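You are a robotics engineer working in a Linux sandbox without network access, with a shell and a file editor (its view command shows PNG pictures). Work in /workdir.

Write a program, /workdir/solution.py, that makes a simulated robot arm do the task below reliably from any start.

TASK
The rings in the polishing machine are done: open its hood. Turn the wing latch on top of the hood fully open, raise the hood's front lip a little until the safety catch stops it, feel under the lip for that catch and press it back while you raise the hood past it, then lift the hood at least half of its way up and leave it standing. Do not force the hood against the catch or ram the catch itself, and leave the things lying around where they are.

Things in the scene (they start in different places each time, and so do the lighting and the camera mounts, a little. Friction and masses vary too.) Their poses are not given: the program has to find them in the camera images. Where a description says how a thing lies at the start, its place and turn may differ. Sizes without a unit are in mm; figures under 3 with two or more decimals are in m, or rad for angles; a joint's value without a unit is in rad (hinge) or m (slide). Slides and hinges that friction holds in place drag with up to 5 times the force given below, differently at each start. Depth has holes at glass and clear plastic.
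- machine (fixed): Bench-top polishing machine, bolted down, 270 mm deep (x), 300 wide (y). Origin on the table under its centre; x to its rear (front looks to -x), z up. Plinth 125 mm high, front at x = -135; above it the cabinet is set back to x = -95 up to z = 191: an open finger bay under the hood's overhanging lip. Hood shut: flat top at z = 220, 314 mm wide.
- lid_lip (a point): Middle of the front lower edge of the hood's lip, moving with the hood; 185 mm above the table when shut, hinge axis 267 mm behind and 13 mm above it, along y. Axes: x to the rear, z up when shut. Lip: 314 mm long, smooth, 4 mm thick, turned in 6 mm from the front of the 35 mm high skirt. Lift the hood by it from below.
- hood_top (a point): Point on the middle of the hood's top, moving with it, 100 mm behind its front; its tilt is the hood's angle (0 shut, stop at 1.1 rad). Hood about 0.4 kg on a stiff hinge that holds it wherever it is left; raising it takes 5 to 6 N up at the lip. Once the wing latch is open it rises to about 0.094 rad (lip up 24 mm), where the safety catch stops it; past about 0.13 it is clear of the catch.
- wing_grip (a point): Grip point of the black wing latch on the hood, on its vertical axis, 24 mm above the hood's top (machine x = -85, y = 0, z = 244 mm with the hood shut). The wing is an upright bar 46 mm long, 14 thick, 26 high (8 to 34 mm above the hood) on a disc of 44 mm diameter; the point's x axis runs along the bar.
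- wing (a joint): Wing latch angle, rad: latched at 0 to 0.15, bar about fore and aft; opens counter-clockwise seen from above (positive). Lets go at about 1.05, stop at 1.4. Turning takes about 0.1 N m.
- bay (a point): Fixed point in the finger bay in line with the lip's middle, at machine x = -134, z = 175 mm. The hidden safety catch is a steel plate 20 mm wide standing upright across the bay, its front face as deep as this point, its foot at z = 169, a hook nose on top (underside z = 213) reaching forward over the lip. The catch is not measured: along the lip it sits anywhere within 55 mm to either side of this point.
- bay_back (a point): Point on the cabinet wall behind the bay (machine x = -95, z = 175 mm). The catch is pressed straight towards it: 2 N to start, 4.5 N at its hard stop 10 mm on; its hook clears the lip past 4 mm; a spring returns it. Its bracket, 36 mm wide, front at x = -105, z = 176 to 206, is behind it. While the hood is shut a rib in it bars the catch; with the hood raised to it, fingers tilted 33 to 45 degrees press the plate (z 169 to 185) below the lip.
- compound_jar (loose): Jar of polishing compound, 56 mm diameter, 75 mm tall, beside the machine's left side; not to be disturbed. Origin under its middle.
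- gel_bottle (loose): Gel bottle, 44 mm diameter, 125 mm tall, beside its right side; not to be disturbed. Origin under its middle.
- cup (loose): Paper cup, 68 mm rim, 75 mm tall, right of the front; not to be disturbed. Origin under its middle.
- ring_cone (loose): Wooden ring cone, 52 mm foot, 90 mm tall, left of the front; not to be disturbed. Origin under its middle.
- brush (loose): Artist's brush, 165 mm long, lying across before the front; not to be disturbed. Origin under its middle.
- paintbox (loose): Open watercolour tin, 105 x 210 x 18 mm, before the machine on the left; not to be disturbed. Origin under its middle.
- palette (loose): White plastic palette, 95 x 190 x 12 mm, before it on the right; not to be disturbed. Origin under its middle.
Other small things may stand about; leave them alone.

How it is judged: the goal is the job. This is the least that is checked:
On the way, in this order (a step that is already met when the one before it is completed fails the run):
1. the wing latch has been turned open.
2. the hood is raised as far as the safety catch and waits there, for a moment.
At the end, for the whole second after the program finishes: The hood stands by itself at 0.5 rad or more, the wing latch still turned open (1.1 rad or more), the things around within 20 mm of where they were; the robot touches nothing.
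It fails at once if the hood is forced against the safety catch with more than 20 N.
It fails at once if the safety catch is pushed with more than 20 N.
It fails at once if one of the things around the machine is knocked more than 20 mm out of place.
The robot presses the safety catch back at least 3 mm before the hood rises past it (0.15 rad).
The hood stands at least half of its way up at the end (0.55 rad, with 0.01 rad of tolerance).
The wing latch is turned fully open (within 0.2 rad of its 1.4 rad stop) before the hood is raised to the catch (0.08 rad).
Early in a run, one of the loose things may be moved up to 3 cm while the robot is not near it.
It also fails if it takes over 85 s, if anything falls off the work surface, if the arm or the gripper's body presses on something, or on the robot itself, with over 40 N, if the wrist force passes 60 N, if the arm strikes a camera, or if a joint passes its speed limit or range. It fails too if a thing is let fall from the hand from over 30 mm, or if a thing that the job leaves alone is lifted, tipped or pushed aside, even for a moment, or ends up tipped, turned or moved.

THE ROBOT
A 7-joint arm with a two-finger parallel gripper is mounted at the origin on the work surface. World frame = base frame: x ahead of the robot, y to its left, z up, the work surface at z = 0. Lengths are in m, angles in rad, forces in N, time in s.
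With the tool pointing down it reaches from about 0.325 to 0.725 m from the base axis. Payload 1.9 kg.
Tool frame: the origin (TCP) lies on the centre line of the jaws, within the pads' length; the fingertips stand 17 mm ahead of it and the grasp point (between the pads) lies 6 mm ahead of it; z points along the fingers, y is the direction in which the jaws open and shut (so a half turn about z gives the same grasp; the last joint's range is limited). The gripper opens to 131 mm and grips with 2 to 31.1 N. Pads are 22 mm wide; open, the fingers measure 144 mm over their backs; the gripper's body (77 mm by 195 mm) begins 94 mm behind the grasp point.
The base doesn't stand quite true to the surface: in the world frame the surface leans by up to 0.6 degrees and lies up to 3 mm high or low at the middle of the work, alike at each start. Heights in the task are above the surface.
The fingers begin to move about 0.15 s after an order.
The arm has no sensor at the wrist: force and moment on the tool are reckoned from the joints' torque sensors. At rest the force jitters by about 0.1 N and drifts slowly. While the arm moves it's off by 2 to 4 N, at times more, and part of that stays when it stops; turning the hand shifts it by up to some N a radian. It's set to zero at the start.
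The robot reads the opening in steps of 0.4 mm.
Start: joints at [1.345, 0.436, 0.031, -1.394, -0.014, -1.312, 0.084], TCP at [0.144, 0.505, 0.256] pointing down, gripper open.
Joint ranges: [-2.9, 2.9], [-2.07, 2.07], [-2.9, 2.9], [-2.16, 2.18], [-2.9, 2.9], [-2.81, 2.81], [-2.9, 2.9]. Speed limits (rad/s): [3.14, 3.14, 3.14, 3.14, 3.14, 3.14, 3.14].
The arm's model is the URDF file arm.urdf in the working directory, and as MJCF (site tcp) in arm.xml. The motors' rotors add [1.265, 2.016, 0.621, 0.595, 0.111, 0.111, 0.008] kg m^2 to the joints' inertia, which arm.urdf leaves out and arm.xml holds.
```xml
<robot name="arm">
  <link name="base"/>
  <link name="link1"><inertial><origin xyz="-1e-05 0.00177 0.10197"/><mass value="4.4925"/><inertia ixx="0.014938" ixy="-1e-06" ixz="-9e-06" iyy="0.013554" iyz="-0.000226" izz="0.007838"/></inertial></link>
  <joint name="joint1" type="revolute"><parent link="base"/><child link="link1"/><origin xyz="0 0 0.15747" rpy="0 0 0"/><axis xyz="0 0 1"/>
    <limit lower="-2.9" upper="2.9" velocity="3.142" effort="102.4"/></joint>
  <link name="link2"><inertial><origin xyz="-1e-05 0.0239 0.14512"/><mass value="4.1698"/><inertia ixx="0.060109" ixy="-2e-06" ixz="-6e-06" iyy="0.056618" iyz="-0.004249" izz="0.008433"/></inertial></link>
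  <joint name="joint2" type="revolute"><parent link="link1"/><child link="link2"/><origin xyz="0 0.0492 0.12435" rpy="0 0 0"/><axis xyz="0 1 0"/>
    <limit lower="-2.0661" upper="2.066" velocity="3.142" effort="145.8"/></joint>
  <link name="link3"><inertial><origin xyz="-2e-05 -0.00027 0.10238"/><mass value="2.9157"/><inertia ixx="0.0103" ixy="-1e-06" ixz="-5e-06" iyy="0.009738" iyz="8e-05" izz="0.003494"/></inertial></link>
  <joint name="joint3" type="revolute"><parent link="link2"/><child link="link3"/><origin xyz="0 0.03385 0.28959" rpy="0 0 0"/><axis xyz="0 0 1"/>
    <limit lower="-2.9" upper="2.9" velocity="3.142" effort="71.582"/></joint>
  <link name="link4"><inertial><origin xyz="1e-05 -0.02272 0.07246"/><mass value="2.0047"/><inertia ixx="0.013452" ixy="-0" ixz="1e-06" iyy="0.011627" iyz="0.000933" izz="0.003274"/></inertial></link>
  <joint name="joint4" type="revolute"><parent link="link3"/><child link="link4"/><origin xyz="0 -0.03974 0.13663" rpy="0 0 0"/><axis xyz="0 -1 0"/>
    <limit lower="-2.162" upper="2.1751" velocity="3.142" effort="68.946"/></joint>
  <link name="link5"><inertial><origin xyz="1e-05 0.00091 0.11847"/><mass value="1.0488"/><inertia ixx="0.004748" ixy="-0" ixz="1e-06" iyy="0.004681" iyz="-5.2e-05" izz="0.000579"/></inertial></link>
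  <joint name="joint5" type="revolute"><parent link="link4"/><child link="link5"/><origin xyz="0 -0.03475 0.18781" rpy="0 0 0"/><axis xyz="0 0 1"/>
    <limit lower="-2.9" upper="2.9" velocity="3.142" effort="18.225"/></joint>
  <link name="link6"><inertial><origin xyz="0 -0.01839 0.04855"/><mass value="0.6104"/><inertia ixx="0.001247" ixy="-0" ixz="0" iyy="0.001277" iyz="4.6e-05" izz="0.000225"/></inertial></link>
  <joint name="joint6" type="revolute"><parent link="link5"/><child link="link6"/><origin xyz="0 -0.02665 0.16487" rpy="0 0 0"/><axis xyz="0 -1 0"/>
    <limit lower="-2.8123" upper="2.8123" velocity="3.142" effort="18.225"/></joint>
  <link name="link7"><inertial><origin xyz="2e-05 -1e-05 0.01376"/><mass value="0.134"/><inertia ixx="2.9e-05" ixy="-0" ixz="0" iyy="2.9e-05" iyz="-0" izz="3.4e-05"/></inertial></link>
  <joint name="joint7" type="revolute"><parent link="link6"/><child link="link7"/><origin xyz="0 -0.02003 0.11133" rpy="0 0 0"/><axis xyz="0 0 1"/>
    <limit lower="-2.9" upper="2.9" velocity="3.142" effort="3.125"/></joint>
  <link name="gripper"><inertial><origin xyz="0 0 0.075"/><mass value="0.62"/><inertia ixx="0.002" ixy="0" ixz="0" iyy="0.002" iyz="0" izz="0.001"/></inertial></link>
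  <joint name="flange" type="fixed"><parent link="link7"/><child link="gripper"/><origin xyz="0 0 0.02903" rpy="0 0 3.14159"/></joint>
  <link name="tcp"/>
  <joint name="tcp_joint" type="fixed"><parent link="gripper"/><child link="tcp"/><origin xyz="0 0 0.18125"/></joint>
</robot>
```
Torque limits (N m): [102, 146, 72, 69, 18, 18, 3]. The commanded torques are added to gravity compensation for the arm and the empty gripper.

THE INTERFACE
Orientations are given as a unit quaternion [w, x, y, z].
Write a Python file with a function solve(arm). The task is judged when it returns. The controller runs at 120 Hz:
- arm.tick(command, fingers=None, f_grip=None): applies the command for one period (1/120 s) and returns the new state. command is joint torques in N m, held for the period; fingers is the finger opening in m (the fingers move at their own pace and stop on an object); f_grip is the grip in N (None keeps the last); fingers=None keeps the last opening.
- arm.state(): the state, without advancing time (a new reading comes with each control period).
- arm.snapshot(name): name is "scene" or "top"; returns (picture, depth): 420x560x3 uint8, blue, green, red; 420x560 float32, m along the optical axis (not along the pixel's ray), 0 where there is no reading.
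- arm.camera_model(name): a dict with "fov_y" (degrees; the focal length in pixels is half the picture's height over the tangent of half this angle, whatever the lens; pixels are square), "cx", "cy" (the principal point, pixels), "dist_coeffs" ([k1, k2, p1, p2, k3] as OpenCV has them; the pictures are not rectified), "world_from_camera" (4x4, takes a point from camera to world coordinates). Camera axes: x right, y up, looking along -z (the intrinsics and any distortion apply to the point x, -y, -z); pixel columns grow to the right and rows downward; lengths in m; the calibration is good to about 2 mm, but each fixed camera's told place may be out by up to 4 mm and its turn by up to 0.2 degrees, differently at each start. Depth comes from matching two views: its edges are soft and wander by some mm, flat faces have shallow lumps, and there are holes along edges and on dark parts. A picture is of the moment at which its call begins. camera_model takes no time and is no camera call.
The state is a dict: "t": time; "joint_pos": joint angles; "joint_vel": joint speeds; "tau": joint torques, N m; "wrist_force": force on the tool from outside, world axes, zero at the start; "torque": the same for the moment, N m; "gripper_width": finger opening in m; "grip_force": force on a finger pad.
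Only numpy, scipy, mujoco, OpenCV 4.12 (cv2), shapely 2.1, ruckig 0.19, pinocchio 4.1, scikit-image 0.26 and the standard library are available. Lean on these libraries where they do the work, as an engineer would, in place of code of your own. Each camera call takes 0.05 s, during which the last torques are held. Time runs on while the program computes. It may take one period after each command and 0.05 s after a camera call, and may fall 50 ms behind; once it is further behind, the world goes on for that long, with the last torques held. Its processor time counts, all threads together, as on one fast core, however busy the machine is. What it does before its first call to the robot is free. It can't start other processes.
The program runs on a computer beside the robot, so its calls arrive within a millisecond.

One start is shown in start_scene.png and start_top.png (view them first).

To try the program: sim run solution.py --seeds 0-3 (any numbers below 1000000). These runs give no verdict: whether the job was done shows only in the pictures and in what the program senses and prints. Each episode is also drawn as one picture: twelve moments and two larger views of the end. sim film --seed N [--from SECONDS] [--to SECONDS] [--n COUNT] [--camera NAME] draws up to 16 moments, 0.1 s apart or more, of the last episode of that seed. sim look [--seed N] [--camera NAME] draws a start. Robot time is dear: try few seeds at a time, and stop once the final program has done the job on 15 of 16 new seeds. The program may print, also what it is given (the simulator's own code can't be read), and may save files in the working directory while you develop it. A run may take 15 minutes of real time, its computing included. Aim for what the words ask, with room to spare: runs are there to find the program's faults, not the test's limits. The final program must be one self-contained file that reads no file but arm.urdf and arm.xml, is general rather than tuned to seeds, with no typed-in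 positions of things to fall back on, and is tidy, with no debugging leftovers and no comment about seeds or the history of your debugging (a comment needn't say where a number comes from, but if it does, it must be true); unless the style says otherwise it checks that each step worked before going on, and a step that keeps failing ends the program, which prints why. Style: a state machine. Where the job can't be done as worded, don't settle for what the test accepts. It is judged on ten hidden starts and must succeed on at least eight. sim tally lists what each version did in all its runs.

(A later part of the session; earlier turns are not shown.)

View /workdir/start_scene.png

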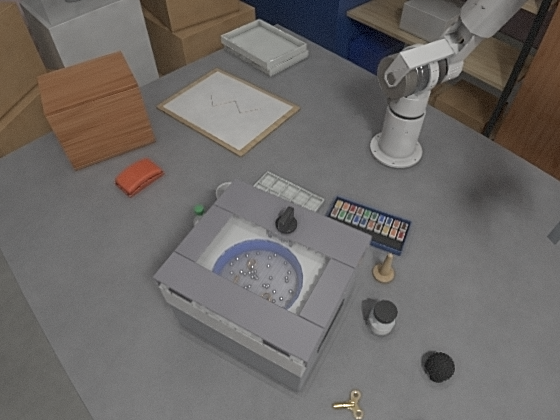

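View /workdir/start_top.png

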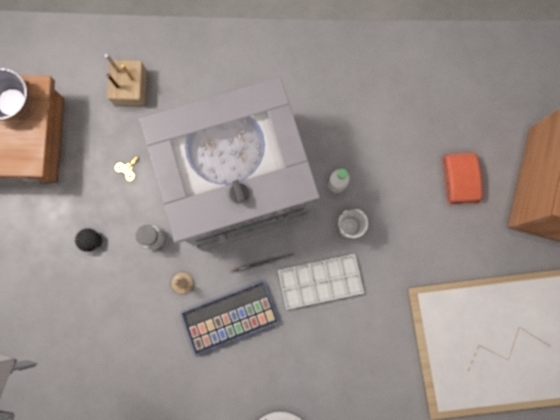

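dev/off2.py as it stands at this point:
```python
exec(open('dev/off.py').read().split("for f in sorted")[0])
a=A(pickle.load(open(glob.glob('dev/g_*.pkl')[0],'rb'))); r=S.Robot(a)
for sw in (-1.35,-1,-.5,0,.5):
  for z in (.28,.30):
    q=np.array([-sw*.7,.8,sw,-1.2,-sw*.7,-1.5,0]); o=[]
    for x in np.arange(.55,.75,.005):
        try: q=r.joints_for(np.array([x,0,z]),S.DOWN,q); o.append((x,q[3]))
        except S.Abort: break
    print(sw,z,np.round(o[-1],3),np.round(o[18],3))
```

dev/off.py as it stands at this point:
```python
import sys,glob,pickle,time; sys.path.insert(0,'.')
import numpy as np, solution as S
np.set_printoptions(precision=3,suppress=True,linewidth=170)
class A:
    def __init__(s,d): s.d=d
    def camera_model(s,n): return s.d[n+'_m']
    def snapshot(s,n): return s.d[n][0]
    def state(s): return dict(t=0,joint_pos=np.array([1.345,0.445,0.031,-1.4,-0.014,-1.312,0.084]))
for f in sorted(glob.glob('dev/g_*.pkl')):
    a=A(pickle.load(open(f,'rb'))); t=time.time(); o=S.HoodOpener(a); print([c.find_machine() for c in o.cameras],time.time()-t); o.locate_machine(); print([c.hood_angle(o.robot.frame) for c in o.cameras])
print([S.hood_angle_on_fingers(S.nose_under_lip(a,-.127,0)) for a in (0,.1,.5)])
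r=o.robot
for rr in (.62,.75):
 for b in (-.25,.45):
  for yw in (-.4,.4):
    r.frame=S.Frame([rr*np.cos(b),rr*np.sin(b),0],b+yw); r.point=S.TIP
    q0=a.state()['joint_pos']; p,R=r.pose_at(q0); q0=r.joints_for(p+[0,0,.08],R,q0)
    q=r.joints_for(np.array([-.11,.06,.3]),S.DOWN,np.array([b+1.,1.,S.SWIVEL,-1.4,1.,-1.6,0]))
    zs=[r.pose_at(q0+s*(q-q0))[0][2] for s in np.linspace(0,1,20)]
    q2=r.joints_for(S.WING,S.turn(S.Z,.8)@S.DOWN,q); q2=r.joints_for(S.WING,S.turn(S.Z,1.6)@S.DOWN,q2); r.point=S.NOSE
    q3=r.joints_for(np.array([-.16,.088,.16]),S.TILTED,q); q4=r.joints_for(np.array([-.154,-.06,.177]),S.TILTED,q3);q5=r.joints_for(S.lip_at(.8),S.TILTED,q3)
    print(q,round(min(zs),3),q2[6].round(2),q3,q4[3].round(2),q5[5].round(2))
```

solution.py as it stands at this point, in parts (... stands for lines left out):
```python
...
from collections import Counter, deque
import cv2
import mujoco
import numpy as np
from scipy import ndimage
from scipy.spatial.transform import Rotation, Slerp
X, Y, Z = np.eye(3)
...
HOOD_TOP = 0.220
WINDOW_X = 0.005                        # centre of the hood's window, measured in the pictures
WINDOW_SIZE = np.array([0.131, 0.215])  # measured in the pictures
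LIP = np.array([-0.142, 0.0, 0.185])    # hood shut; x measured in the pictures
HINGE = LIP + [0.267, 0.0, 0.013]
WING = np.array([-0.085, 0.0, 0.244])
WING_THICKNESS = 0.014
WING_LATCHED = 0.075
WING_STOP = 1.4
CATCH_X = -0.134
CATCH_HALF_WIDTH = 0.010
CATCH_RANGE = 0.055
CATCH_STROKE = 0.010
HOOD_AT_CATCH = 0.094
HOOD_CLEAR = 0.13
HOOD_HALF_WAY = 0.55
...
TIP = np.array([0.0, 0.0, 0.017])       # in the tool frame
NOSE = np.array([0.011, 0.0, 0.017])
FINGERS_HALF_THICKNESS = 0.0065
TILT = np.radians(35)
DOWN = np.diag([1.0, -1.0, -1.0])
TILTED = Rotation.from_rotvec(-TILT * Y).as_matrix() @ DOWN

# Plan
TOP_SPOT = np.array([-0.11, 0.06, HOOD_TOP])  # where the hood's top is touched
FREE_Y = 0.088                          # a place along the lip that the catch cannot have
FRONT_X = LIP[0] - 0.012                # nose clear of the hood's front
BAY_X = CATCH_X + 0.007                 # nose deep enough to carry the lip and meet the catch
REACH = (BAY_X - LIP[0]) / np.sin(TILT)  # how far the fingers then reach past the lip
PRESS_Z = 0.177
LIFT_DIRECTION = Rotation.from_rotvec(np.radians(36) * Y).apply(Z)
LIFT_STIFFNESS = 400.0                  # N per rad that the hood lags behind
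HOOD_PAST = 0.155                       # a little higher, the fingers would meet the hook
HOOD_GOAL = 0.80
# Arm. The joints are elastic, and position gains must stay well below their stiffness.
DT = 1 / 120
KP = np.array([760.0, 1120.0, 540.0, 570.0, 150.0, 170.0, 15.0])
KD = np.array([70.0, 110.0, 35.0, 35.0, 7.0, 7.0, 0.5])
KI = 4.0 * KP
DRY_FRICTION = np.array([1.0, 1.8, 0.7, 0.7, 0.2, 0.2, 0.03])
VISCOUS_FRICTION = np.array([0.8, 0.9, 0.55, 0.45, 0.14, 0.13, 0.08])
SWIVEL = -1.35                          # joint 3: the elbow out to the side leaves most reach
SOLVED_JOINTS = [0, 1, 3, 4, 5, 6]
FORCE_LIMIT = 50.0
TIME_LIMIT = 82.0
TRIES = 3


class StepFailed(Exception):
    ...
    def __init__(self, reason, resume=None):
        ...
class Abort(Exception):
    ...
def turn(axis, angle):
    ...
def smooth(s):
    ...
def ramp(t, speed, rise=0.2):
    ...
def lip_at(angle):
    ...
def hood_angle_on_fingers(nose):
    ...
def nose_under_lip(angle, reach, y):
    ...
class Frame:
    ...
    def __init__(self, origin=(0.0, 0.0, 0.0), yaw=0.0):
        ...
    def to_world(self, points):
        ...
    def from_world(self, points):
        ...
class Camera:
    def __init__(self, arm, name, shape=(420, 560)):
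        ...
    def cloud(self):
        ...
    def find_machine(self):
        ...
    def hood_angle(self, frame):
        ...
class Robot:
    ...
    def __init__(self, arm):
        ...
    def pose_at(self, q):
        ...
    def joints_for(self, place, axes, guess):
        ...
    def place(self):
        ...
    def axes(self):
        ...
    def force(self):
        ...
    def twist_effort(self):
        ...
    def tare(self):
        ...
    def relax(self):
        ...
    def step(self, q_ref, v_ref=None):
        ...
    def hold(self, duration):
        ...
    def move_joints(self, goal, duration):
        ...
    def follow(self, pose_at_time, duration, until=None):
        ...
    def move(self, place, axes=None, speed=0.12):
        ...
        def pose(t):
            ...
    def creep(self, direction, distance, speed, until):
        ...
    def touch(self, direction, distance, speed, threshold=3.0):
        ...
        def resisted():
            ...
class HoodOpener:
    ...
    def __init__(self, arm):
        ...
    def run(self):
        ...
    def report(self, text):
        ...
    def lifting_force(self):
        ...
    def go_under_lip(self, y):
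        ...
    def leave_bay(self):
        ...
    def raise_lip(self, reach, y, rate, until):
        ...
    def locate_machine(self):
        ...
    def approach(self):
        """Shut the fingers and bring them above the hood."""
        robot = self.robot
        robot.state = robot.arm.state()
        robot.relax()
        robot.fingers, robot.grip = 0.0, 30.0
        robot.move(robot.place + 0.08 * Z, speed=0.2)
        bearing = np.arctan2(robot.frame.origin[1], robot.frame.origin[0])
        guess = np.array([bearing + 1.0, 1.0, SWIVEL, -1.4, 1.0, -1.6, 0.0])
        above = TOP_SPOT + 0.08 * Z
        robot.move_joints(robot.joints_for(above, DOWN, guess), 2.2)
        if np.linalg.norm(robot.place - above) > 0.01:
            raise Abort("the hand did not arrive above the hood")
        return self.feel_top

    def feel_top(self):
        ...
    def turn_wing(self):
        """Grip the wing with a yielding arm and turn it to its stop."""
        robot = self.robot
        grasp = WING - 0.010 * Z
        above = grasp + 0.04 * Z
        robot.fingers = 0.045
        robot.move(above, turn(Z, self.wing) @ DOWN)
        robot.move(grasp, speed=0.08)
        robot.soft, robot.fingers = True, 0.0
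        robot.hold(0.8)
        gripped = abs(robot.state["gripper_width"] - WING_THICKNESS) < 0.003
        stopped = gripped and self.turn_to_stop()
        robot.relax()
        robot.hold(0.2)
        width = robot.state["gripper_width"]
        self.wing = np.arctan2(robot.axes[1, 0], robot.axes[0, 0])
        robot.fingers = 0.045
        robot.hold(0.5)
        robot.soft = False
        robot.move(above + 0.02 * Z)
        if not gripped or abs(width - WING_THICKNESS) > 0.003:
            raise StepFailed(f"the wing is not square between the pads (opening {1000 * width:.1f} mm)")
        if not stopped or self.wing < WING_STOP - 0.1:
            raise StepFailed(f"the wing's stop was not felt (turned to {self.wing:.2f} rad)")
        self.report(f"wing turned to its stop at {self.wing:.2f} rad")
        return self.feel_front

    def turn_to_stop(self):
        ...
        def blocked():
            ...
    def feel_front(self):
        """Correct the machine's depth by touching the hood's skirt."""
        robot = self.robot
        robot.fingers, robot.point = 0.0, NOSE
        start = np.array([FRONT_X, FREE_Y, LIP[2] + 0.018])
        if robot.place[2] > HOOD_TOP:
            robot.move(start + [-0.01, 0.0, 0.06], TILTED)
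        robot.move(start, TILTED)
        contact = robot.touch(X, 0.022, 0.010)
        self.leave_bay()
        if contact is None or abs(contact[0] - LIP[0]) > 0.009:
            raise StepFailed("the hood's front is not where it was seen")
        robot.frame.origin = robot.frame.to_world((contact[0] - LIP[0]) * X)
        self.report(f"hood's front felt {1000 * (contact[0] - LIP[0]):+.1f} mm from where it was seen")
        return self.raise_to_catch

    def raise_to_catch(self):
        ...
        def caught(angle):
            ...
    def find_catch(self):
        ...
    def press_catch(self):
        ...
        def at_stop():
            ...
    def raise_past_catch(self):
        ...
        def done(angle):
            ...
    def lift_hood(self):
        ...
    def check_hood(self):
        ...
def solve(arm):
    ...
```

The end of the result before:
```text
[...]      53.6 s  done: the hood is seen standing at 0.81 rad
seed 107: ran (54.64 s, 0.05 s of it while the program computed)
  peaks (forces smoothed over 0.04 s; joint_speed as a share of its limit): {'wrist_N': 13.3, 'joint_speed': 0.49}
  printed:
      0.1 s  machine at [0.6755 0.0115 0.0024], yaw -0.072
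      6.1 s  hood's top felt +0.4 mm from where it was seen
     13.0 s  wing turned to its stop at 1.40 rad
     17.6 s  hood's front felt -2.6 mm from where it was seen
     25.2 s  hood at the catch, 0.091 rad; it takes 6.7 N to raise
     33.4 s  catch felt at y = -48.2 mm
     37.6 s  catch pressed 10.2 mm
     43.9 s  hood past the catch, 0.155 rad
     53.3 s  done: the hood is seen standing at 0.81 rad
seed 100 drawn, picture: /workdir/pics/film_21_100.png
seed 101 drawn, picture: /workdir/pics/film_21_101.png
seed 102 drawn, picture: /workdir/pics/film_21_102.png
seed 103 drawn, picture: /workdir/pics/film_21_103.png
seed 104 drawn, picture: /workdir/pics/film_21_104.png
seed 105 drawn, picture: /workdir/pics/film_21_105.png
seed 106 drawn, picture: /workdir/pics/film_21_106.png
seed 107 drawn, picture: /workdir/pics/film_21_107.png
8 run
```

```bash
cd /workdir; cat > dev/env.py <<'E'
exec(open('dev/off.py').read().split("for f in sorted")[0])
from solution import *
a=A(pickle.load(open(glob.glob('dev/g_*.pkl')[0],'rb')))
def trial(rr,yw,b=.05):
    r=S.Robot(a); r.frame=Frame([rr*np.cos(b),rr*np.sin(b),.002],b+yw); Q=[r.q_ref]; ph='start'; zmin=[]
    def step(q,v=None): r.q_ref=q; r.state=dict(joint_pos=q); Q.append(q)
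    r.step=step
    try:
        r.move(r.place+.08*Z,speed=.2); ph='appr'; n=len(Q)
        r.move_joints(r.joints_for(TOP_SPOT+.08*Z,DOWN,np.array([b+1.,1.,SWIVEL,-1.4,1.,-1.6,0])),2.2); zm=min(r.pose_at(q)[0][2] for q in Q[n::8])
        r.move(TOP_SPOT+.011*Z,DOWN); r.move(TOP_SPOT+.051*Z,DOWN); ph='wing'; g=WING-.01*Z
        r.move(g+.04*Z,turn(Z,.075)@DOWN); r.move(g,speed=.08); r.move(g,turn(Z,1.5)@DOWN); ph='wingup'; r.move(g+.06*Z); r.point=NOSE; ph='front'
        s=np.array([FRONT_X,FREE_Y,.203]); r.move(s+[-.01,0,.06],TILTED); r.move(s); ph='under'
        r.move(nose_under_lip(-.02,REACH,FREE_Y)+(FRONT_X-BAY_X)*X); r.move(np.array([BAY_X,FREE_Y,PRESS_Z])); ph='press'
        r.move(np.array([FRONT_X,.055,PRESS_Z])); r.move(np.array([FRONT_X,-.057,PRESS_Z]),speed=.05); ph='lift'
        for an in (.15,.4,.6,.81): r.move(nose_under_lip(an,REACH,-.01))
        r.move(r.place-.06*X)
    except Abort: return '  FAIL %-10s'%ph
    Q=np.array(Q); return '%.2f %.1f z%.2f    '%((r.model.jnt_range[:,1]-abs(Q)).min(),abs(np.diff(Q,axis=0)).max()*120,zm)
from multiprocessing import Pool
R=(.58,.6,.62,.64,.76,.78,.8); W=(-.55,-.35,-.15,0,.17,.35,.55)
o=Pool(4).starmap(trial,[(r,w) for r in R for w in W]); print(W)
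for i,r in enumerate(R): print('%.2f'%r,*o[i*7:i*7+7])
E
python3 dev/env.py
```

```text
(-0.55, -0.35, -0.15, 0, 0.17, 0.35, 0.55)
0.58 0.13 2.2 z0.27     0.03 2.4 z0.26       FAIL lift         FAIL front        FAIL front        FAIL front      0.08 1.5 z0.26    
0.60 0.18 2.1 z0.27     0.09 2.2 z0.26     0.06 2.3 z0.26     0.08 2.7 z0.26       FAIL front        FAIL front      0.13 1.5 z0.26    
0.62 0.23 2.1 z0.27     0.14 2.1 z0.27     0.11 2.1 z0.26     0.13 2.0 z0.26     0.08 2.0 z0.26     0.09 1.5 z0.26     0.17 1.5 z0.26    
0.64 0.28 2.0 z0.28     0.19 2.0 z0.27     0.16 1.9 z0.27     0.18 1.7 z0.27     0.13 1.5 z0.26     0.14 1.5 z0.26     0.22 1.5 z0.26    
0.76   FAIL appr       0.51 1.6 z0.30     0.48 1.5 z0.30     0.50 1.5 z0.30     0.45 1.5 z0.30     0.46 1.5 z0.30     0.54 1.5 z0.29    
0.78   FAIL appr       0.57 1.5 z0.30     0.54 1.5 z0.30     0.56 1.5 z0.30     0.51 1.5 z0.30     0.52 1.5 z0.30     0.60 1.5 z0.30    
0.80   FAIL appr         FAIL appr         FAIL wingup       FAIL wingup       FAIL wingup       FAIL wing         FAIL wing
```

```bash
cd /workdir; for sw in -1.5 -1.65; do sed "s/^from solution import \*/from solution import *\nSWIVEL=$sw; TOP_SPOT=np.array([-.12,.045,.22])/; s/TOP_SPOT+.08/TOP_SPOT+.07/; s/g+.06/g+.05/; s/s+\[-.01,0,.06\]/s+[-.003,0,.06]/" dev/env.py > dev/env2.py; echo $sw; python3 dev/env2.py; done
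```

```text
-1.5
(-0.55, -0.35, -0.15, 0, 0.17, 0.35, 0.55)
0.58 0.15 2.0 z0.25     0.05 2.0 z0.25     0.02 2.1 z0.24       FAIL lift         FAIL front        FAIL front      0.08 1.5 z0.24    
0.60 0.20 2.0 z0.25     0.10 1.9 z0.25     0.07 1.9 z0.25     0.08 1.8 z0.25     0.03 1.6 z0.25     0.04 1.5 z0.24     0.13 1.5 z0.25    
0.62 0.24 1.9 z0.26     0.15 1.9 z0.25     0.11 1.7 z0.25     0.13 1.6 z0.25     0.08 1.5 z0.25     0.09 1.5 z0.25     0.17 1.5 z0.25    
0.64 0.29 1.9 z0.26     0.20 1.8 z0.26     0.16 1.6 z0.25     0.18 1.5 z0.25     0.13 1.5 z0.25     0.14 1.5 z0.25     0.22 1.5 z0.25    
0.76 0.62 1.7 z0.29     0.52 1.5 z0.29     0.48 1.5 z0.29     0.50 1.5 z0.29     0.45 1.5 z0.29     0.46 1.5 z0.29     0.54 1.5 z0.29    
0.78 0.65 1.6 z0.29     0.58 1.5 z0.29     0.54 1.5 z0.29     0.56 1.5 z0.29     0.51 1.5 z0.29     0.52 1.5 z0.29     0.60 1.5 z0.29    
0.80   FAIL appr         FAIL wing         FAIL wingup       FAIL wingup       FAIL wingup       FAIL wing         FAIL wing      
-1.65
(-0.55, -0.35, -0.15, 0, 0.17, 0.35, 0.55)
0.58 0.15 1.9 z0.25     0.05 1.9 z0.24     0.01 1.7 z0.24     0.02 1.6 z0.24       FAIL under        FAIL under      0.05 1.5 z0.24    
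0.60 0.20 1.9 z0.25     0.10 1.8 z0.25     0.06 1.6 z0.24     0.07 1.5 z0.24     0.02 1.5 z0.24     0.03 1.5 z0.24     0.09 1.5 z0.24    
0.62 0.25 1.8 z0.26     0.14 1.7 z0.25     0.11 1.5 z0.25     0.12 1.5 z0.24     0.07 1.5 z0.24     0.08 1.5 z0.24     0.13 1.5 z0.24    
0.64 0.30 1.8 z0.26     0.19 1.7 z0.26     0.16 1.5 z0.25     0.17 1.5 z0.25     0.12 1.5 z0.25     0.13 1.5 z0.25     0.17 1.5 z0.25    
0.76 0.57 1.6 z0.29     0.51 1.5 z0.29     0.48 1.5 z0.29     0.49 1.5 z0.29     0.44 1.5 z0.29     0.45 1.5 z0.29     0.52 1.5 z0.29    
0.78 0.57 1.6 z0.29     0.57 1.5 z0.29     0.54 1.5 z0.29     0.55 1.5 z0.29     0.50 1.5 z0.29     0.51 1.5 z0.29     0.59 1.5 z0.29    
0.80   FAIL appr         FAIL wing         FAIL wingup     0.61 1.5 z0.29       FAIL wingup       FAIL wing         FAIL wing
```

```bash
cd /workdir; python3 - <<'E'
exec(open('/workdir/dev/ed.py').read())
rep('SWIVEL = -1.35 ','SWIVEL = -1.5  ')
rep('[-0.11, 0.06, HOOD_TOP]','[-0.12, 0.05, HOOD_TOP]')
rep('TOP_SPOT + 0.08 * Z','TOP_SPOT + 0.07 * Z')
rep('robot.place + 0.08 * Z','robot.place + 0.13 * Z')
rep('above + 0.02 * Z','above + 0.01 * Z')
rep('[-0.01, 0.0, 0.06]','[-0.003, 0.0, 0.06]')
save()
E
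sed -i "s/r.place+.08/r.place+.13/; s/TOP_SPOT+.08/TOP_SPOT+.07/; s/g+.06/g+.05/; s/s+\[-.01,0,.06\]/s+[-.003,0,.06]/" dev/env.py; python3 dev/env.py; python3 dev/mysim.py | cut -c1-130;  sim run solution.py --seeds 200-207
```

```text
(-0.55, -0.35, -0.15, 0, 0.17, 0.35, 0.55)
0.58 0.15 2.0 z0.27     0.05 2.0 z0.27     0.02 2.1 z0.26       FAIL lift         FAIL front        FAIL front      0.08 1.5 z0.26    
0.60 0.20 2.0 z0.27     0.10 1.9 z0.27     0.07 1.9 z0.27     0.08 1.8 z0.26     0.03 1.6 z0.26     0.04 1.5 z0.26     0.13 1.5 z0.26    
0.62 0.24 1.9 z0.28     0.15 1.9 z0.27     0.11 1.7 z0.27     0.13 1.6 z0.27     0.08 1.5 z0.27     0.09 1.5 z0.27     0.17 1.5 z0.27    
0.64 0.29 1.9 z0.28     0.20 1.8 z0.28     0.16 1.6 z0.27     0.18 1.5 z0.27     0.13 1.5 z0.27     0.14 1.5 z0.27     0.22 1.5 z0.27    
0.76 0.62 1.7 z0.29     0.52 1.5 z0.29     0.48 1.5 z0.29     0.50 1.5 z0.29     0.45 1.5 z0.29     0.46 1.5 z0.29     0.54 1.5 z0.29    
0.78 0.65 1.6 z0.29     0.58 1.5 z0.29     0.54 1.5 z0.29     0.56 1.5 z0.29     0.51 1.5 z0.29     0.52 1.5 z0.29     0.60 1.5 z0.29    
0.80   FAIL appr         FAIL wing         FAIL wingup       FAIL wingup       FAIL wingup       FAIL wing         FAIL wing      
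0.68 0.0 {} t 36.0 hood 0.80 peak wrist/hook/catch [15.5  5.9  9.6] minpress 7.7 ['hood at the catch, 0.090 rad; it takes 6.5 N to
0.68 0.0 {'drag': 15} t 38.3 hood 0.80 peak wrist/hook/catch [26.   7.4 10.8] minpress 7.7 ['hood at the catch, 0.091 rad; it take
0.68 0.0 {'drag': 28} t 41.6 hood 0.80 peak wrist/hook/catch [41.4  7.2 10.6] minpress 7.7 ['hood at the catch, 0.091 rad; it take
0.68 0.0 {'mu': 0.3} t 36.1 hood 0.80 peak wrist/hook/catch [15.9  6.1 10.2] minpress 7.2 ['hood at the catch, 0.091 rad; it takes
0.68 0.0 {'mu': 1.3} t 36.2 hood 0.80 peak wrist/hook/catch [17.   5.9 11.2] minpress 7.9 ['hood at the catch, 0.090 rad; it takes
0.68 0.0 {'drag': 25, 'mu': 0.4} t 40.9 hood 0.80 peak wrist/hook/catch [38.   6.3  8.6] minpress 7.3 ['hood at the catch, 0.091 r
0.63 0.3 {'cy': -0.055, 'drag': 20} t 42.6 hood 0.80 peak wrist/hook/catch [32.4  6.9 10.3] minpress 7.8 ['hood at the catch, 0.09
0.63 -0.3 {'cy': 0.055, 'fs': 1.4} t 33.6 hood 0.80 peak wrist/hook/catch [16.7  5.9  9.2] minpress 7.7 ['hood at the catch, 0.090
0.74 -0.3 {'cy': -0.055, 'fs': 0.7} t 38.9 hood 0.80 peak wrist/hook/catch [15.   5.8 11.3] minpress 8.0 ['hood at the catch, 0.09
0.74 0.3 {'cy': 0.03, 'drag': 20} t 38.1 hood 0.80 peak wrist/hook/catch [31.4  7.1 10.6] minpress 7.7 ['hood at the catch, 0.091 
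seed 200: ran (53.13 s, 0.05 s of it while the program computed)
  peaks (forces smoothed over 0.04 s; joint_speed as a share of its limit): {'wrist_N': 13.25, 'joint_speed': 0.54}
  printed:
      0.1 s  machine at [0.6557 0.1557 0.0061], yaw -0.164
      6.7 s  hood's top felt -3.7 mm from where it was seen
     13.6 s  wing turned to its stop at 1.41 rad
     18.8 s  hood's front felt +2.9 mm from where it was seen
     26.4 s  hood at the catch, 0.091 rad; it takes 6.3 N to raise
     31.9 s  catch felt at y = +8.2 mm
     36.1 s  catch pressed 10.4 mm
     42.4 s  hood past the catch, 0.155 rad
     51.8 s  done: the hood is seen standing at 0.80 rad
seed 201: ran (52.38 s, 0.07 s of it while the program computed)
  peaks (forces smoothed over 0.04 s; joint_speed as a share of its limit): {'wrist_N': 13.05, 'joint_speed': 0.42}
  printed:
      0.1 s  machine at [0.7037 0.0196 0.0016], yaw 0.214
      6.2 s  hood's top felt +1.4 mm from where it was seen
     13.2 s  wing turned to its stop at 1.41 rad
     18.1 s  hood's front felt +0.1 mm from where it was seen
     25.5 s  hood at the catch, 0.091 rad; it takes 6.0 N to raise
     31.3 s  catch felt at y = +1.4 mm
     35.4 s  catch pressed 10.5 mm
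     41.6 s  hood past the catch, 0.155 rad
     51.1 s  done: the hood is seen standing at 0.80 rad
seed 202: ran (53.42 s, 0.05 s of it while the program computed)
  peaks (forces smoothed over 0.04 s; joint_speed as a share of its limit): {'wrist_N': 14.34, 'joint_speed': 0.55}
  printed:
      0.1 s  machine at [ 0.615  -0.0534  0.0039], yaw -0.244
      6.4 s  hood's top felt -1.3 mm from where it was seen
     13.3 s  wing turned to its stop at 1.41 rad
     18.4 s  hood's front felt +1.5 mm from where it was seen
     25.9 s  hood at the catch, 0.091 rad; it takes 7.5 N to raise
     32.1 s  catch felt at y = -7.1 mm
     36.4 s  catch pressed 10.6 mm
     42.7 s  hood past the catch, 0.155 rad
     52.1 s  done: the hood is seen standing at 0.79 rad
seed 203: ran (51.7 s, 0.06 s of it while the program computed)
  peaks (forces smoothed over 0.04 s; joint_speed as a share of its limit): {'wrist_N': 13.72, 'joint_speed': 0.56}
  printed:
      0.1 s  machine at [ 0.6462 -0.0833  0.0055], yaw -0.534
      6.6 s  hood's top felt -2.5 mm from where it was seen
     13.6 s  wing turned to its stop at 1.44 rad
     18.8 s  hood's front felt +2.3 mm from where it was seen
     26.4 s  hood at the catch, 0.092 rad; it takes 7.4 N to raise
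     30.4 s  catch felt at y = +37.7 mm
     34.6 s  catch pressed 10.5 mm
     40.9 s  hood past the catch, 0.155 rad
     50.4 s  done: the hood is seen standing at 0.82 rad
seed 204: ran (54.28 s)
  peaks (forces smoothed over 0.04 s; joint_speed as a share of its limit): {'wrist_N': 13.7, 'joint_speed': 0.48}
  printed:
      0.0 s  machine at [ 0.6581 -0.0108  0.0015], yaw -0.171
      6.2 s  hood's top felt +1.3 mm from where it was seen
     13.0 s  wing turned to its stop at 1.40 rad
     18.0 s  hood's front felt +0.9 mm from where it was seen
     25.7 s  hood at the catch, 0.092 rad; it takes 6.1 N to raise
     33.0 s  catch felt at y = -31.0 mm
     37.2 s  catch pressed 10.2 mm
     43.6 s  hood past the catch, 0.155 rad
     53.0 s  done: the hood is seen standing at 0.79 rad
seed 205: ran (55.65 s)
  peaks (forces smoothed over 0.04 s; joint_speed as a share of its limit): {'wrist_N': 12.57, 'joint_speed': 0.47}
  printed:
      0.0 s  machine at [0.7633 0.0337 0.006 ], yaw -0.332
      6.6 s  hood's top felt -2.8 mm from where it was seen
     13.4 s  wing turned to its stop at 1.41 rad
     18.7 s  hood's front felt +2.8 mm from where it was seen
     26.5 s  hood at the catch, 0.092 rad; it takes 7.2 N to raise
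     34.5 s  catch felt at y = -42.2 mm
     38.7 s  catch pressed 10.7 mm
     44.9 s  hood past the catch, 0.155 rad
     54.4 s  done: the hood is seen standing at 0.81 rad
seed 206: ran (55.55 s, 0.05 s of it while the program computed)
  peaks (forces smoothed over 0.04 s; joint_speed as a share of its limit): {'wrist_N': 13.51, 'joint_speed': 0.5}
  printed:
      0.1 s  machine at [ 6.799e-01 -1.103e-01  3.000e-04], yaw -0.470
      6.0 s  hood's top felt +2.9 mm from where it was seen
     13.0 s  wing turned to its stop at 1.43 rad
     18.5 s  hood's front felt +4.2 mm from where it was seen
     26.2 s  hood at the catch, 0.092 rad; it takes 6.8 N to raise
     34.2 s  catch felt at y = -43.1 mm
     38.5 s  catch pressed 10.7 mm
     44.8 s  hood past the catch, 0.155 rad
     54.2 s  done: the hood is seen standing at 0.79 rad
seed 207: ran (53.57 s, 0.05 s of it while the program computed)
  peaks (forces smoothed over 0.04 s; joint_speed as a share of its limit): {'wrist_N': 13.57, 'joint_speed': 0.44}
  printed:
      0.1 s  machine at [0.6595 0.1133 0.0038], yaw 0.102
      6.4 s  hood's top felt -1.2 mm from where it was seen
     13.3 s  wing turned to its stop at 1.41 rad
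     18.9 s  hood's front felt +5.1 mm from where it was seen
     26.4 s  hood at the catch, 0.091 rad; it takes 5.7 N to raise
     32.4 s  catch felt at y = -2.6 mm
     36.6 s  catch pressed 10.7 mm
     42.9 s  hood past the catch, 0.155 rad
     52.3 s  done: the hood is seen standing at 0.79 rad
seed 200 drawn, picture: /workdir/pics/film_29_200.png
seed 201 drawn, picture: /workdir/pics/film_29_201.png
seed 202 drawn, picture: /workdir/pics/film_29_202.png
seed 203 drawn, picture: /workdir/pics/film_29_203.png
seed 204 drawn, picture: /workdir/pics/film_29_204.png
seed 205 drawn, picture: /workdir/pics/film_29_205.png
seed 206 drawn, picture: /workdir/pics/film_29_206.png
seed 207 drawn, picture: /workdir/pics/film_29_207.png
8 run
```

```bash
cd /workdir; sim run solution.py --seeds 208-215; sim tally; python3 - <<'E'
import cv2,glob,numpy as np
T=[]
for s in range(200,216):
    im=cv2.imread(glob.glob(f'pics/film_*_{s}.png')[0])
    T.append(np.hstack([cv2.resize(im[:225,:300],(400,300)),cv2.resize(im[675:,600:],(400,300)),cv2.resize(im[675:,:600],(400,300))]))
for k in (0,1): cv2.imwrite(f'dev/end{k}.png',np.vstack([np.hstack(T[8*k+i:8*k+i+2]) for i in (0,2,4,6)]))
E
```

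View /workdir/dev/end0.png

View /workdir/dev/end1.png

```text
seed 208: ran (51.08 s, 0.05 s of it while the program computed)
  peaks (forces smoothed over 0.04 s; joint_speed as a share of its limit): {'wrist_N': 12.92, 'joint_speed': 0.42}
  printed:
      0.1 s  machine at [ 7.001e-01  1.516e-01 -7.000e-04], yaw 0.453
      6.0 s  hood's top felt +3.4 mm from where it was seen
     13.1 s  wing turned to its stop at 1.45 rad
     18.1 s  hood's front felt +0.1 mm from where it was seen
     25.6 s  hood at the catch, 0.091 rad; it takes 6.9 N to raise
     29.9 s  catch felt at y = +31.5 mm
     34.2 s  catch pressed 10.7 mm
     40.3 s  hood past the catch, 0.155 rad
     49.8 s  done: the hood is seen standing at 0.79 rad
seed 209: ran (52.29 s, 0.05 s of it while the program computed)
  peaks (forces smoothed over 0.04 s; joint_speed as a share of its limit): {'wrist_N': 13.73, 'joint_speed': 0.56}
  printed:
      0.1 s  machine at [0.6169 0.0878 0.008 ], yaw -0.127
      6.9 s  hood's top felt -5.7 mm from where it was seen
     13.8 s  wing turned to its stop at 1.41 rad
     19.0 s  hood's front felt +2.7 mm from where it was seen
     26.5 s  hood at the catch, 0.092 rad; it takes 6.7 N to raise
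     31.0 s  catch felt at y = +28.0 mm
     35.2 s  catch pressed 10.5 mm
     41.6 s  hood past the catch, 0.155 rad
     51.0 s  done: the hood is seen standing at 0.81 rad
seed 210: ran (52.88 s)
  peaks (forces smoothed over 0.04 s; joint_speed as a share of its limit): {'wrist_N': 13.53, 'joint_speed': 0.51}
  printed:
      0.0 s  machine at [ 0.6559 -0.0461  0.0043], yaw -0.305
      6.4 s  hood's top felt -1.4 mm from where it was seen
     13.3 s  wing turned to its stop at 1.41 rad
     18.5 s  hood's front felt +2.0 mm from where it was seen
     26.1 s  hood at the catch, 0.092 rad; it takes 7.2 N to raise
     31.5 s  catch felt at y = +7.8 mm
     35.8 s  catch pressed 10.5 mm
     42.1 s  hood past the catch, 0.155 rad
     51.6 s  done: the hood is seen standing at 0.80 rad
seed 211: ran (50.15 s)
  peaks (forces smoothed over 0.04 s; joint_speed as a share of its limit): {'wrist_N': 13.12, 'joint_speed': 0.42}
  printed:
      0.0 s  machine at [ 7.167e-01  8.080e-02 -2.000e-04], yaw 0.181
      6.0 s  hood's top felt +3.1 mm from where it was seen
     12.9 s  wing turned to its stop at 1.41 rad
     18.4 s  hood's front felt +4.7 mm from where it was seen
     25.9 s  hood at the catch, 0.092 rad; it takes 6.4 N to raise
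     28.9 s  catch felt at y = +55.9 mm
     33.1 s  catch pressed 10.4 mm
     39.4 s  hood past the catch, 0.155 rad
     48.9 s  done: the hood is seen standing at 0.79 rad
seed 212: ran (54.37 s)
  peaks (forces smoothed over 0.04 s; joint_speed as a share of its limit): {'wrist_N': 11.99, 'joint_speed': 0.42}
  printed:
      0.0 s  machine at [ 7.046e-01 -7.380e-02  3.000e-04], yaw -0.211
      6.0 s  hood's top felt +2.9 mm from where it was seen
     12.9 s  wing turned to its stop at 1.42 rad
     17.9 s  hood's front felt +0.4 mm from where it was seen
     25.5 s  hood at the catch, 0.091 rad; it takes 6.3 N to raise
     33.3 s  catch felt at y = -38.4 mm
     37.5 s  catch pressed 10.5 mm
     43.7 s  hood past the catch, 0.155 rad
     53.1 s  done: the hood is seen standing at 0.79 rad
seed 213: ran (51.59 s)
  peaks (forces smoothed over 0.04 s; joint_speed as a share of its limit): {'wrist_N': 13.15, 'joint_speed': 0.47}
  printed:
      0.0 s  machine at [ 0.675  -0.0765  0.0024], yaw -0.296
      6.2 s  hood's top felt +0.6 mm from where it was seen
     13.2 s  wing turned to its stop at 1.42 rad
     18.6 s  hood's front felt +3.5 mm from where it was seen
     26.3 s  hood at the catch, 0.092 rad; it takes 7.7 N to raise
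     30.3 s  catch felt at y = +35.9 mm
     34.5 s  catch pressed 10.1 mm
     40.9 s  hood past the catch, 0.155 rad
     50.3 s  done: the hood is seen standing at 0.80 rad
seed 214: ran (51.31 s, 0.05 s of it while the program computed)
  peaks (forces smoothed over 0.04 s; joint_speed as a share of its limit): {'wrist_N': 12.79, 'joint_speed': 0.42}
  printed:
      0.1 s  machine at [0.6762 0.0182 0.0026], yaw 0.456
      6.3 s  hood's top felt +0.4 mm from where it was seen
     13.1 s  wing turned to its stop at 1.41 rad
     18.5 s  hood's front felt +3.6 mm from where it was seen
     26.1 s  hood at the catch, 0.092 rad; it takes 6.9 N to raise
     30.1 s  catch felt at y = +36.1 mm
     34.4 s  catch pressed 10.6 mm
     40.6 s  hood past the catch, 0.155 rad
     50.0 s  done: the hood is seen standing at 0.78 rad
seed 215: ran (55.1 s)
  peaks (forces smoothed over 0.04 s; joint_speed as a share of its limit): {'wrist_N': 12.56, 'joint_speed': 0.46}
  printed:
      0.0 s  machine at [ 7.816e-01 -5.470e-02  7.000e-04], yaw 0.165
      6.0 s  hood's top felt +2.8 mm from where it was seen
     12.9 s  wing turned to its stop at 1.42 rad
     18.0 s  hood's front felt +1.3 mm from where it was seen
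     25.6 s  hood at the catch, 0.092 rad; it takes 7.5 N to raise
     33.9 s  catch felt at y = -48.4 mm
     38.1 s  catch pressed 10.4 mm
     44.4 s  hood past the catch, 0.155 rad
     53.8 s  done: the hood is seen standing at 0.78 rad
seed 208 drawn, picture: /workdir/pics/film_37_208.png
seed 209 drawn, picture: /workdir/pics/film_37_209.png
seed 210 drawn, picture: /workdir/pics/film_37_210.png
seed 211 drawn, picture: /workdir/pics/film_37_211.png
seed 212 drawn, picture: /workdir/pics/film_37_212.png
seed 213 drawn, picture: /workdir/pics/film_37_213.png
seed 214 drawn, picture: /workdir/pics/film_37_214.png
seed 215 drawn, picture: /workdir/pics/film_37_215.png
8 run
version 1, dev/grab.py: 6 runs, on seeds 0-5; peak wrist force 1 N, highest fall 0 mm, largest shift of a thing to be left alone 0 mm
version 2, dev/e1.py: 1 runs, on seeds 1; peak wrist force 44 N, highest fall 0 mm, largest shift of a thing to be left alone 0 mm
version 3, dev/trial.py: 1 runs, on seeds 0; peak wrist force 44 N, highest fall 0 mm, largest shift of a thing to be left alone 0 mm
version 4, dev/trial.py: 3 runs, on seeds 1-3; peak wrist force 14 N, highest fall 0 mm, largest shift of a thing to be left alone 0 mm
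version 5, dev/trial.py: 2 runs, on seeds 4-5; peak wrist force 13 N, highest fall 0 mm, largest shift of a thing to be left alone 0 mm
version 6, solution.py: 8 runs, on seeds 100-107; peak wrist force 14 N, highest fall 0 mm, largest shift of a thing to be left alone 0 mm
version 7, solution.py as it stands: 16 runs, on seeds 200-215; peak wrist force 14 N, highest fall 0 mm, largest shift of a thing to be left alone 0 mm
```

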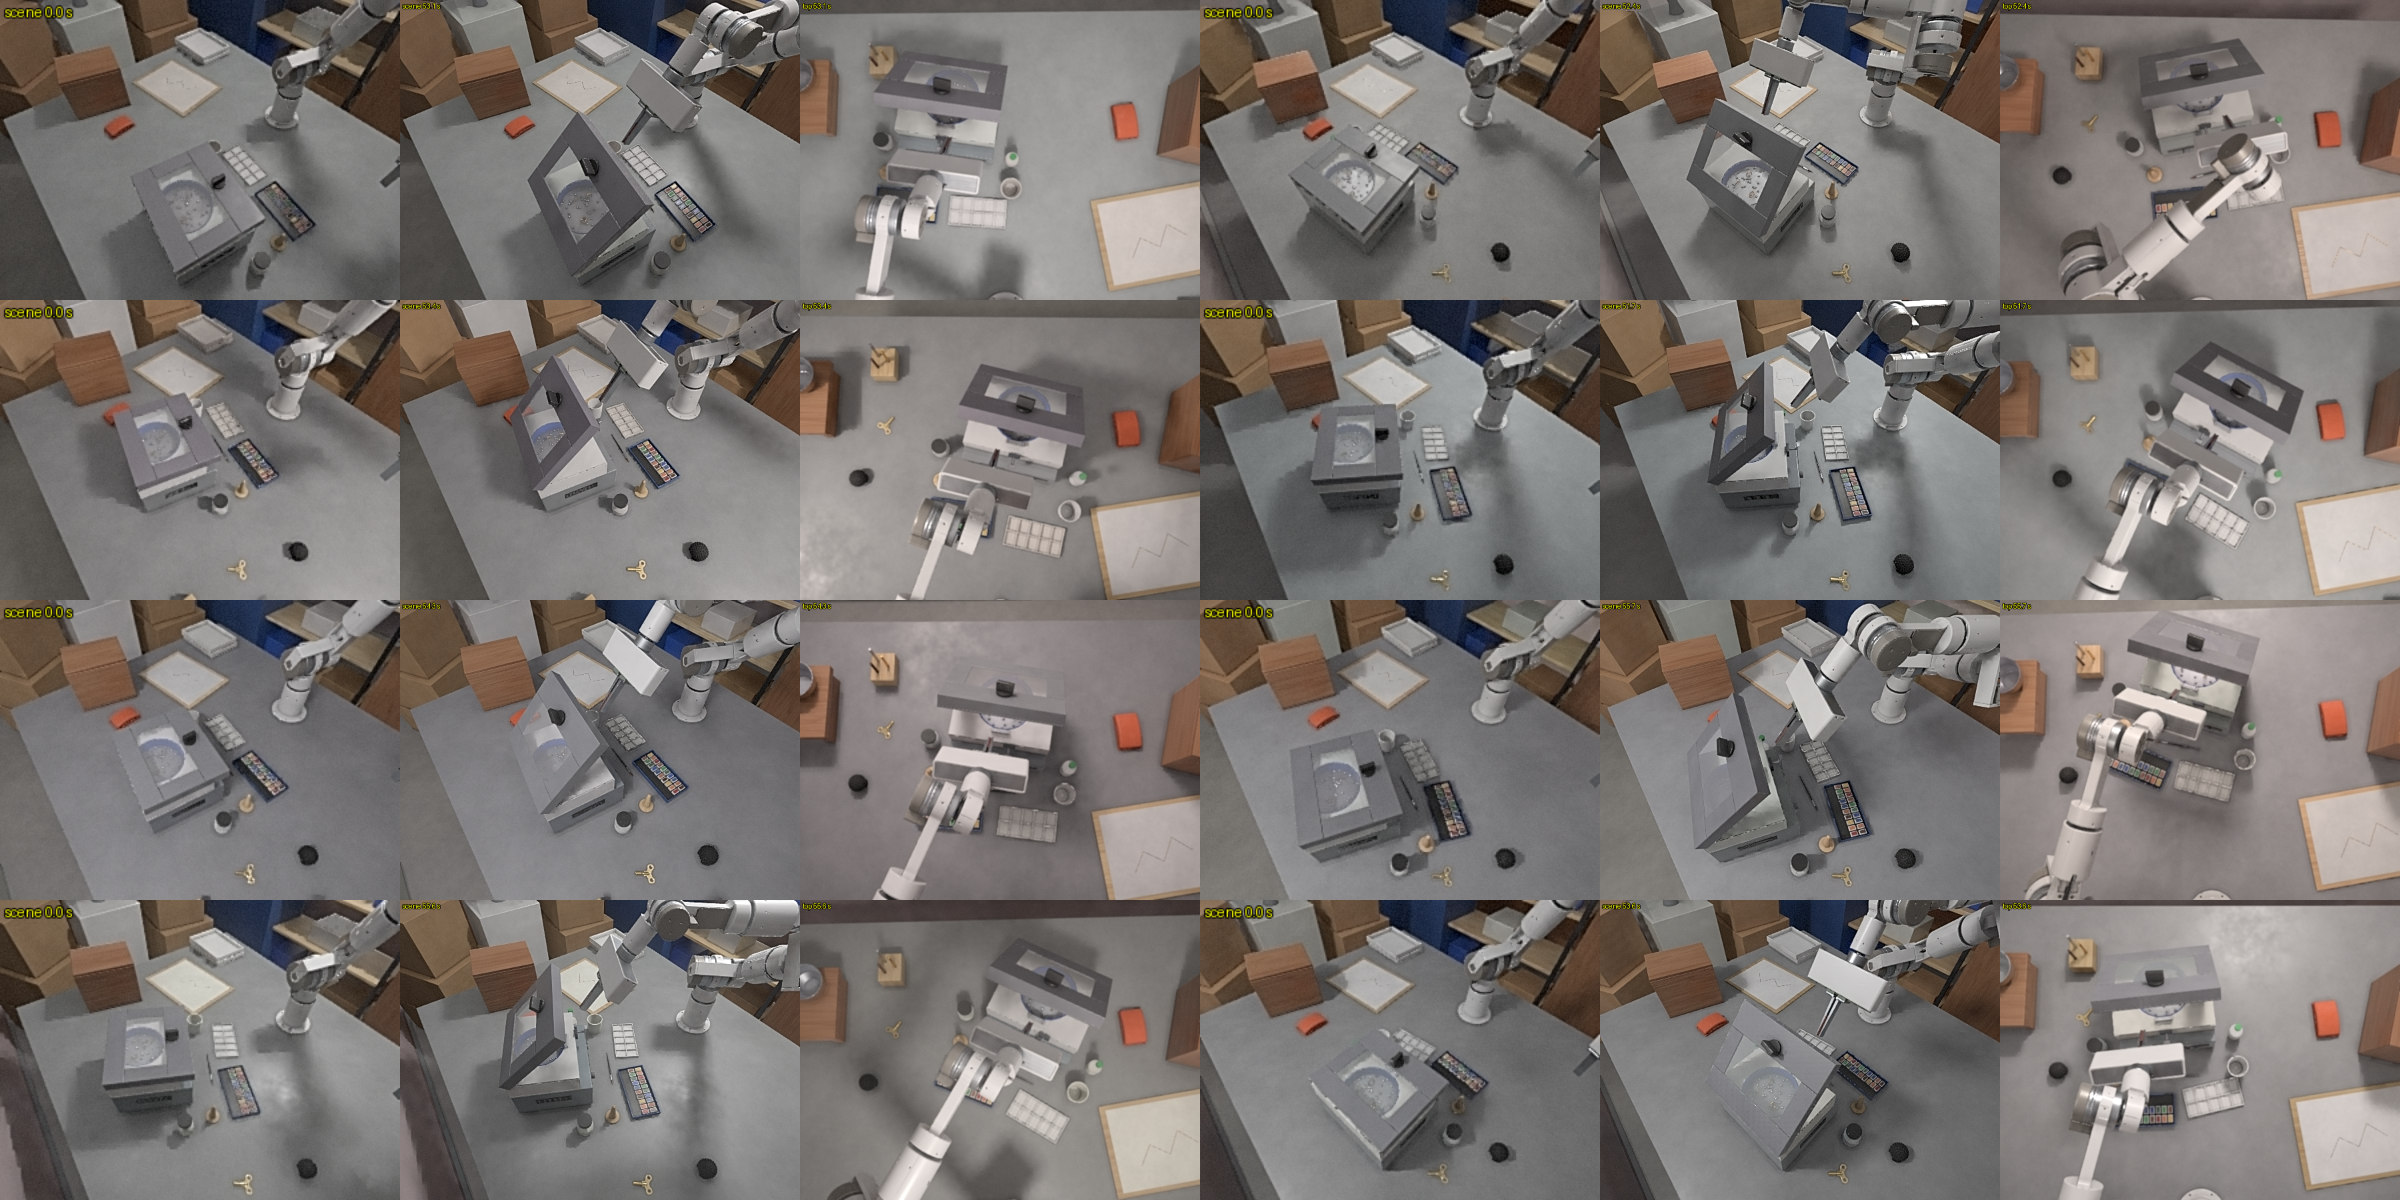

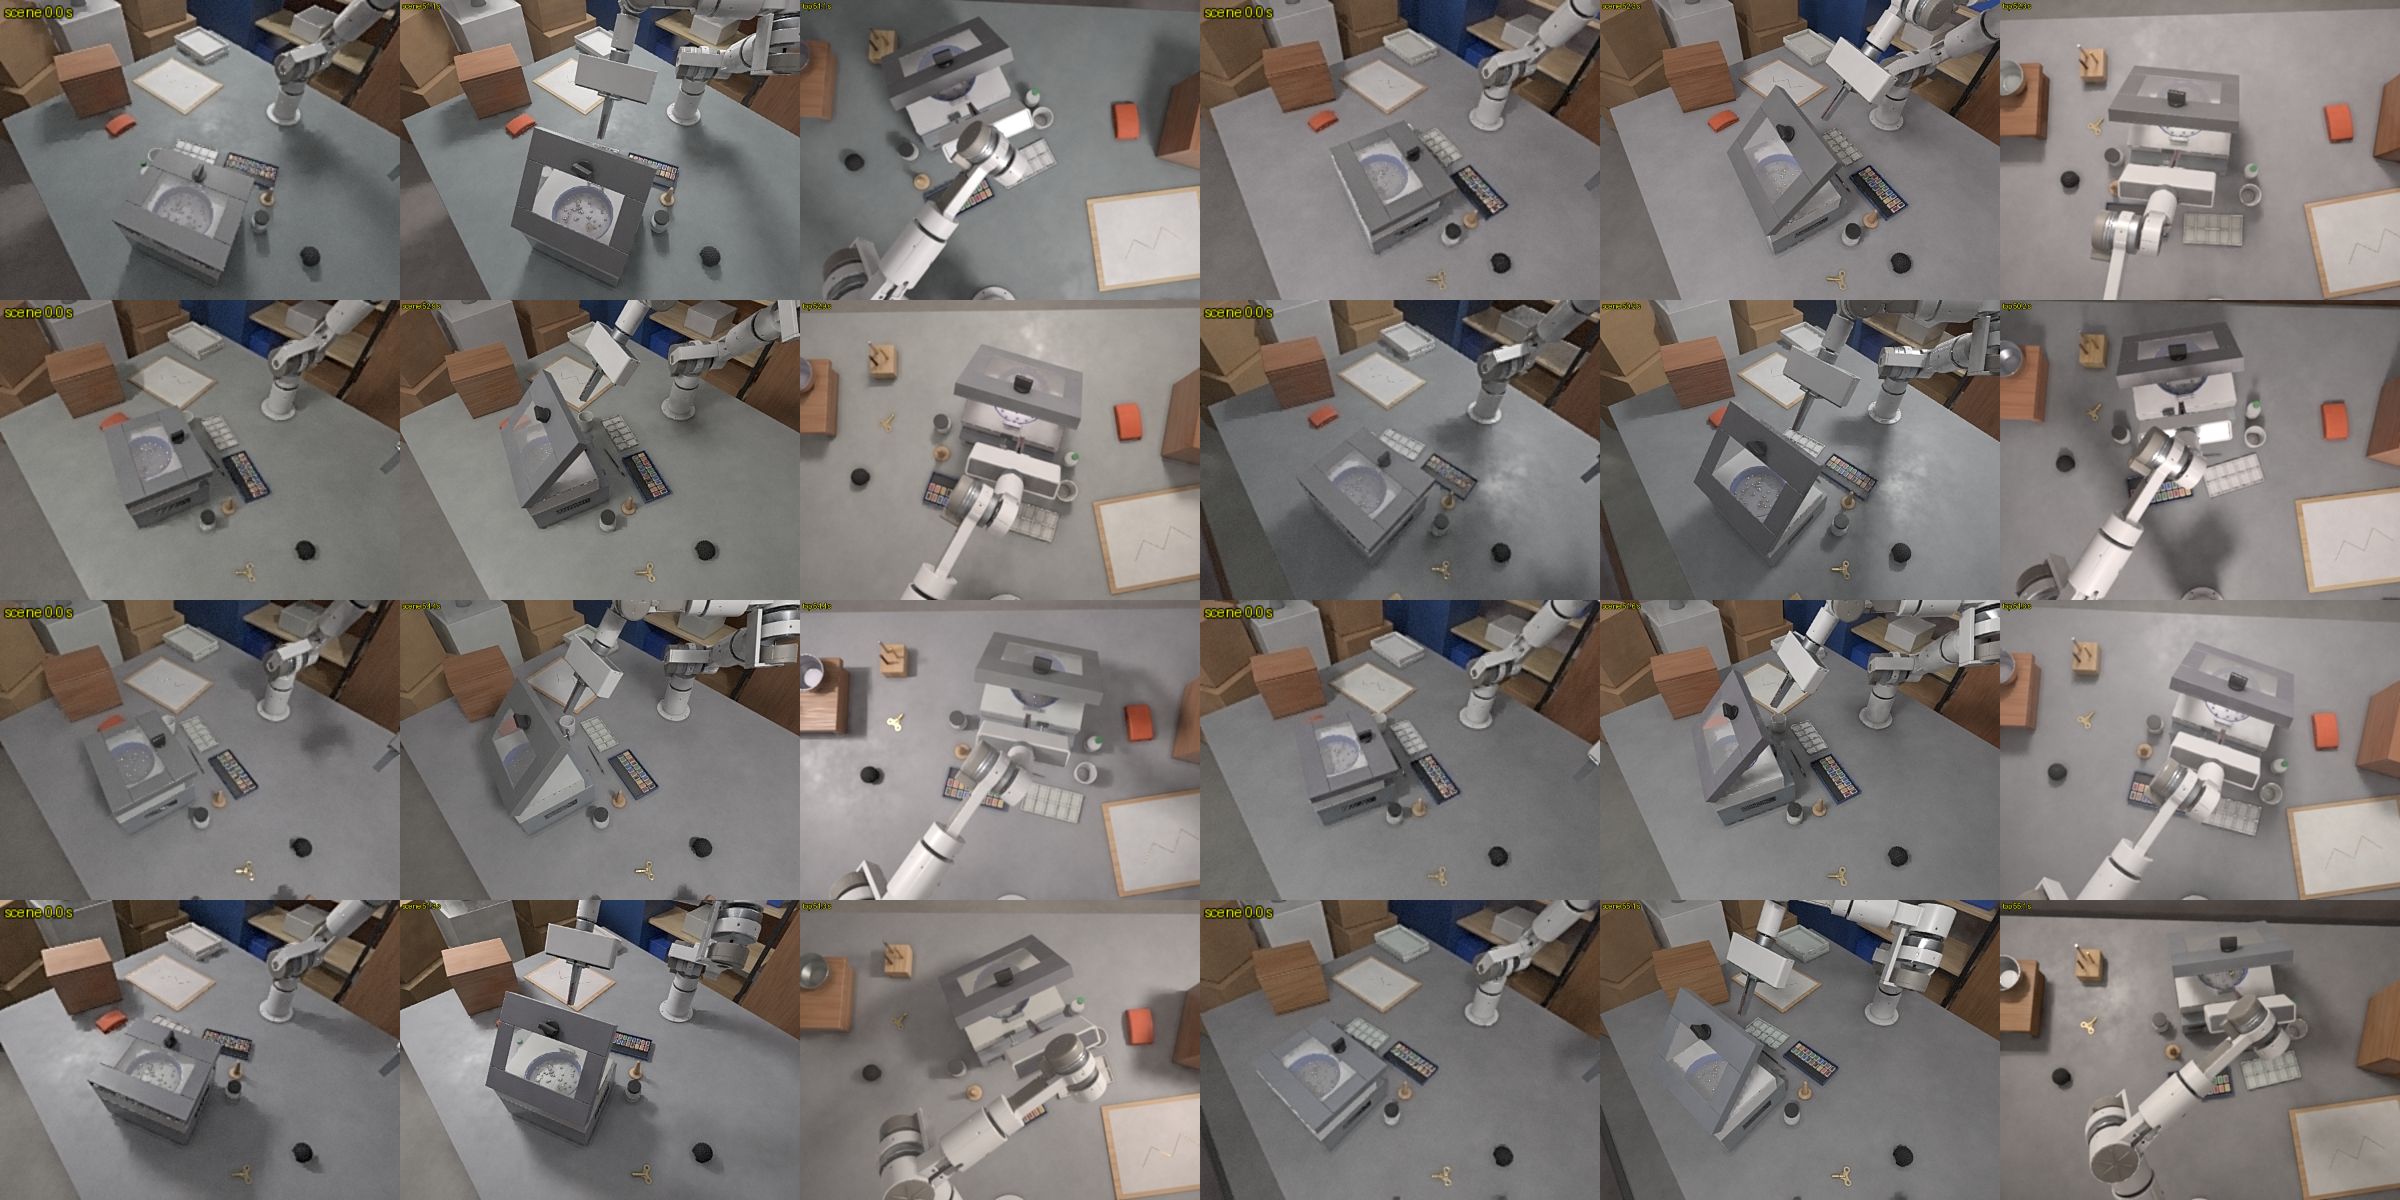

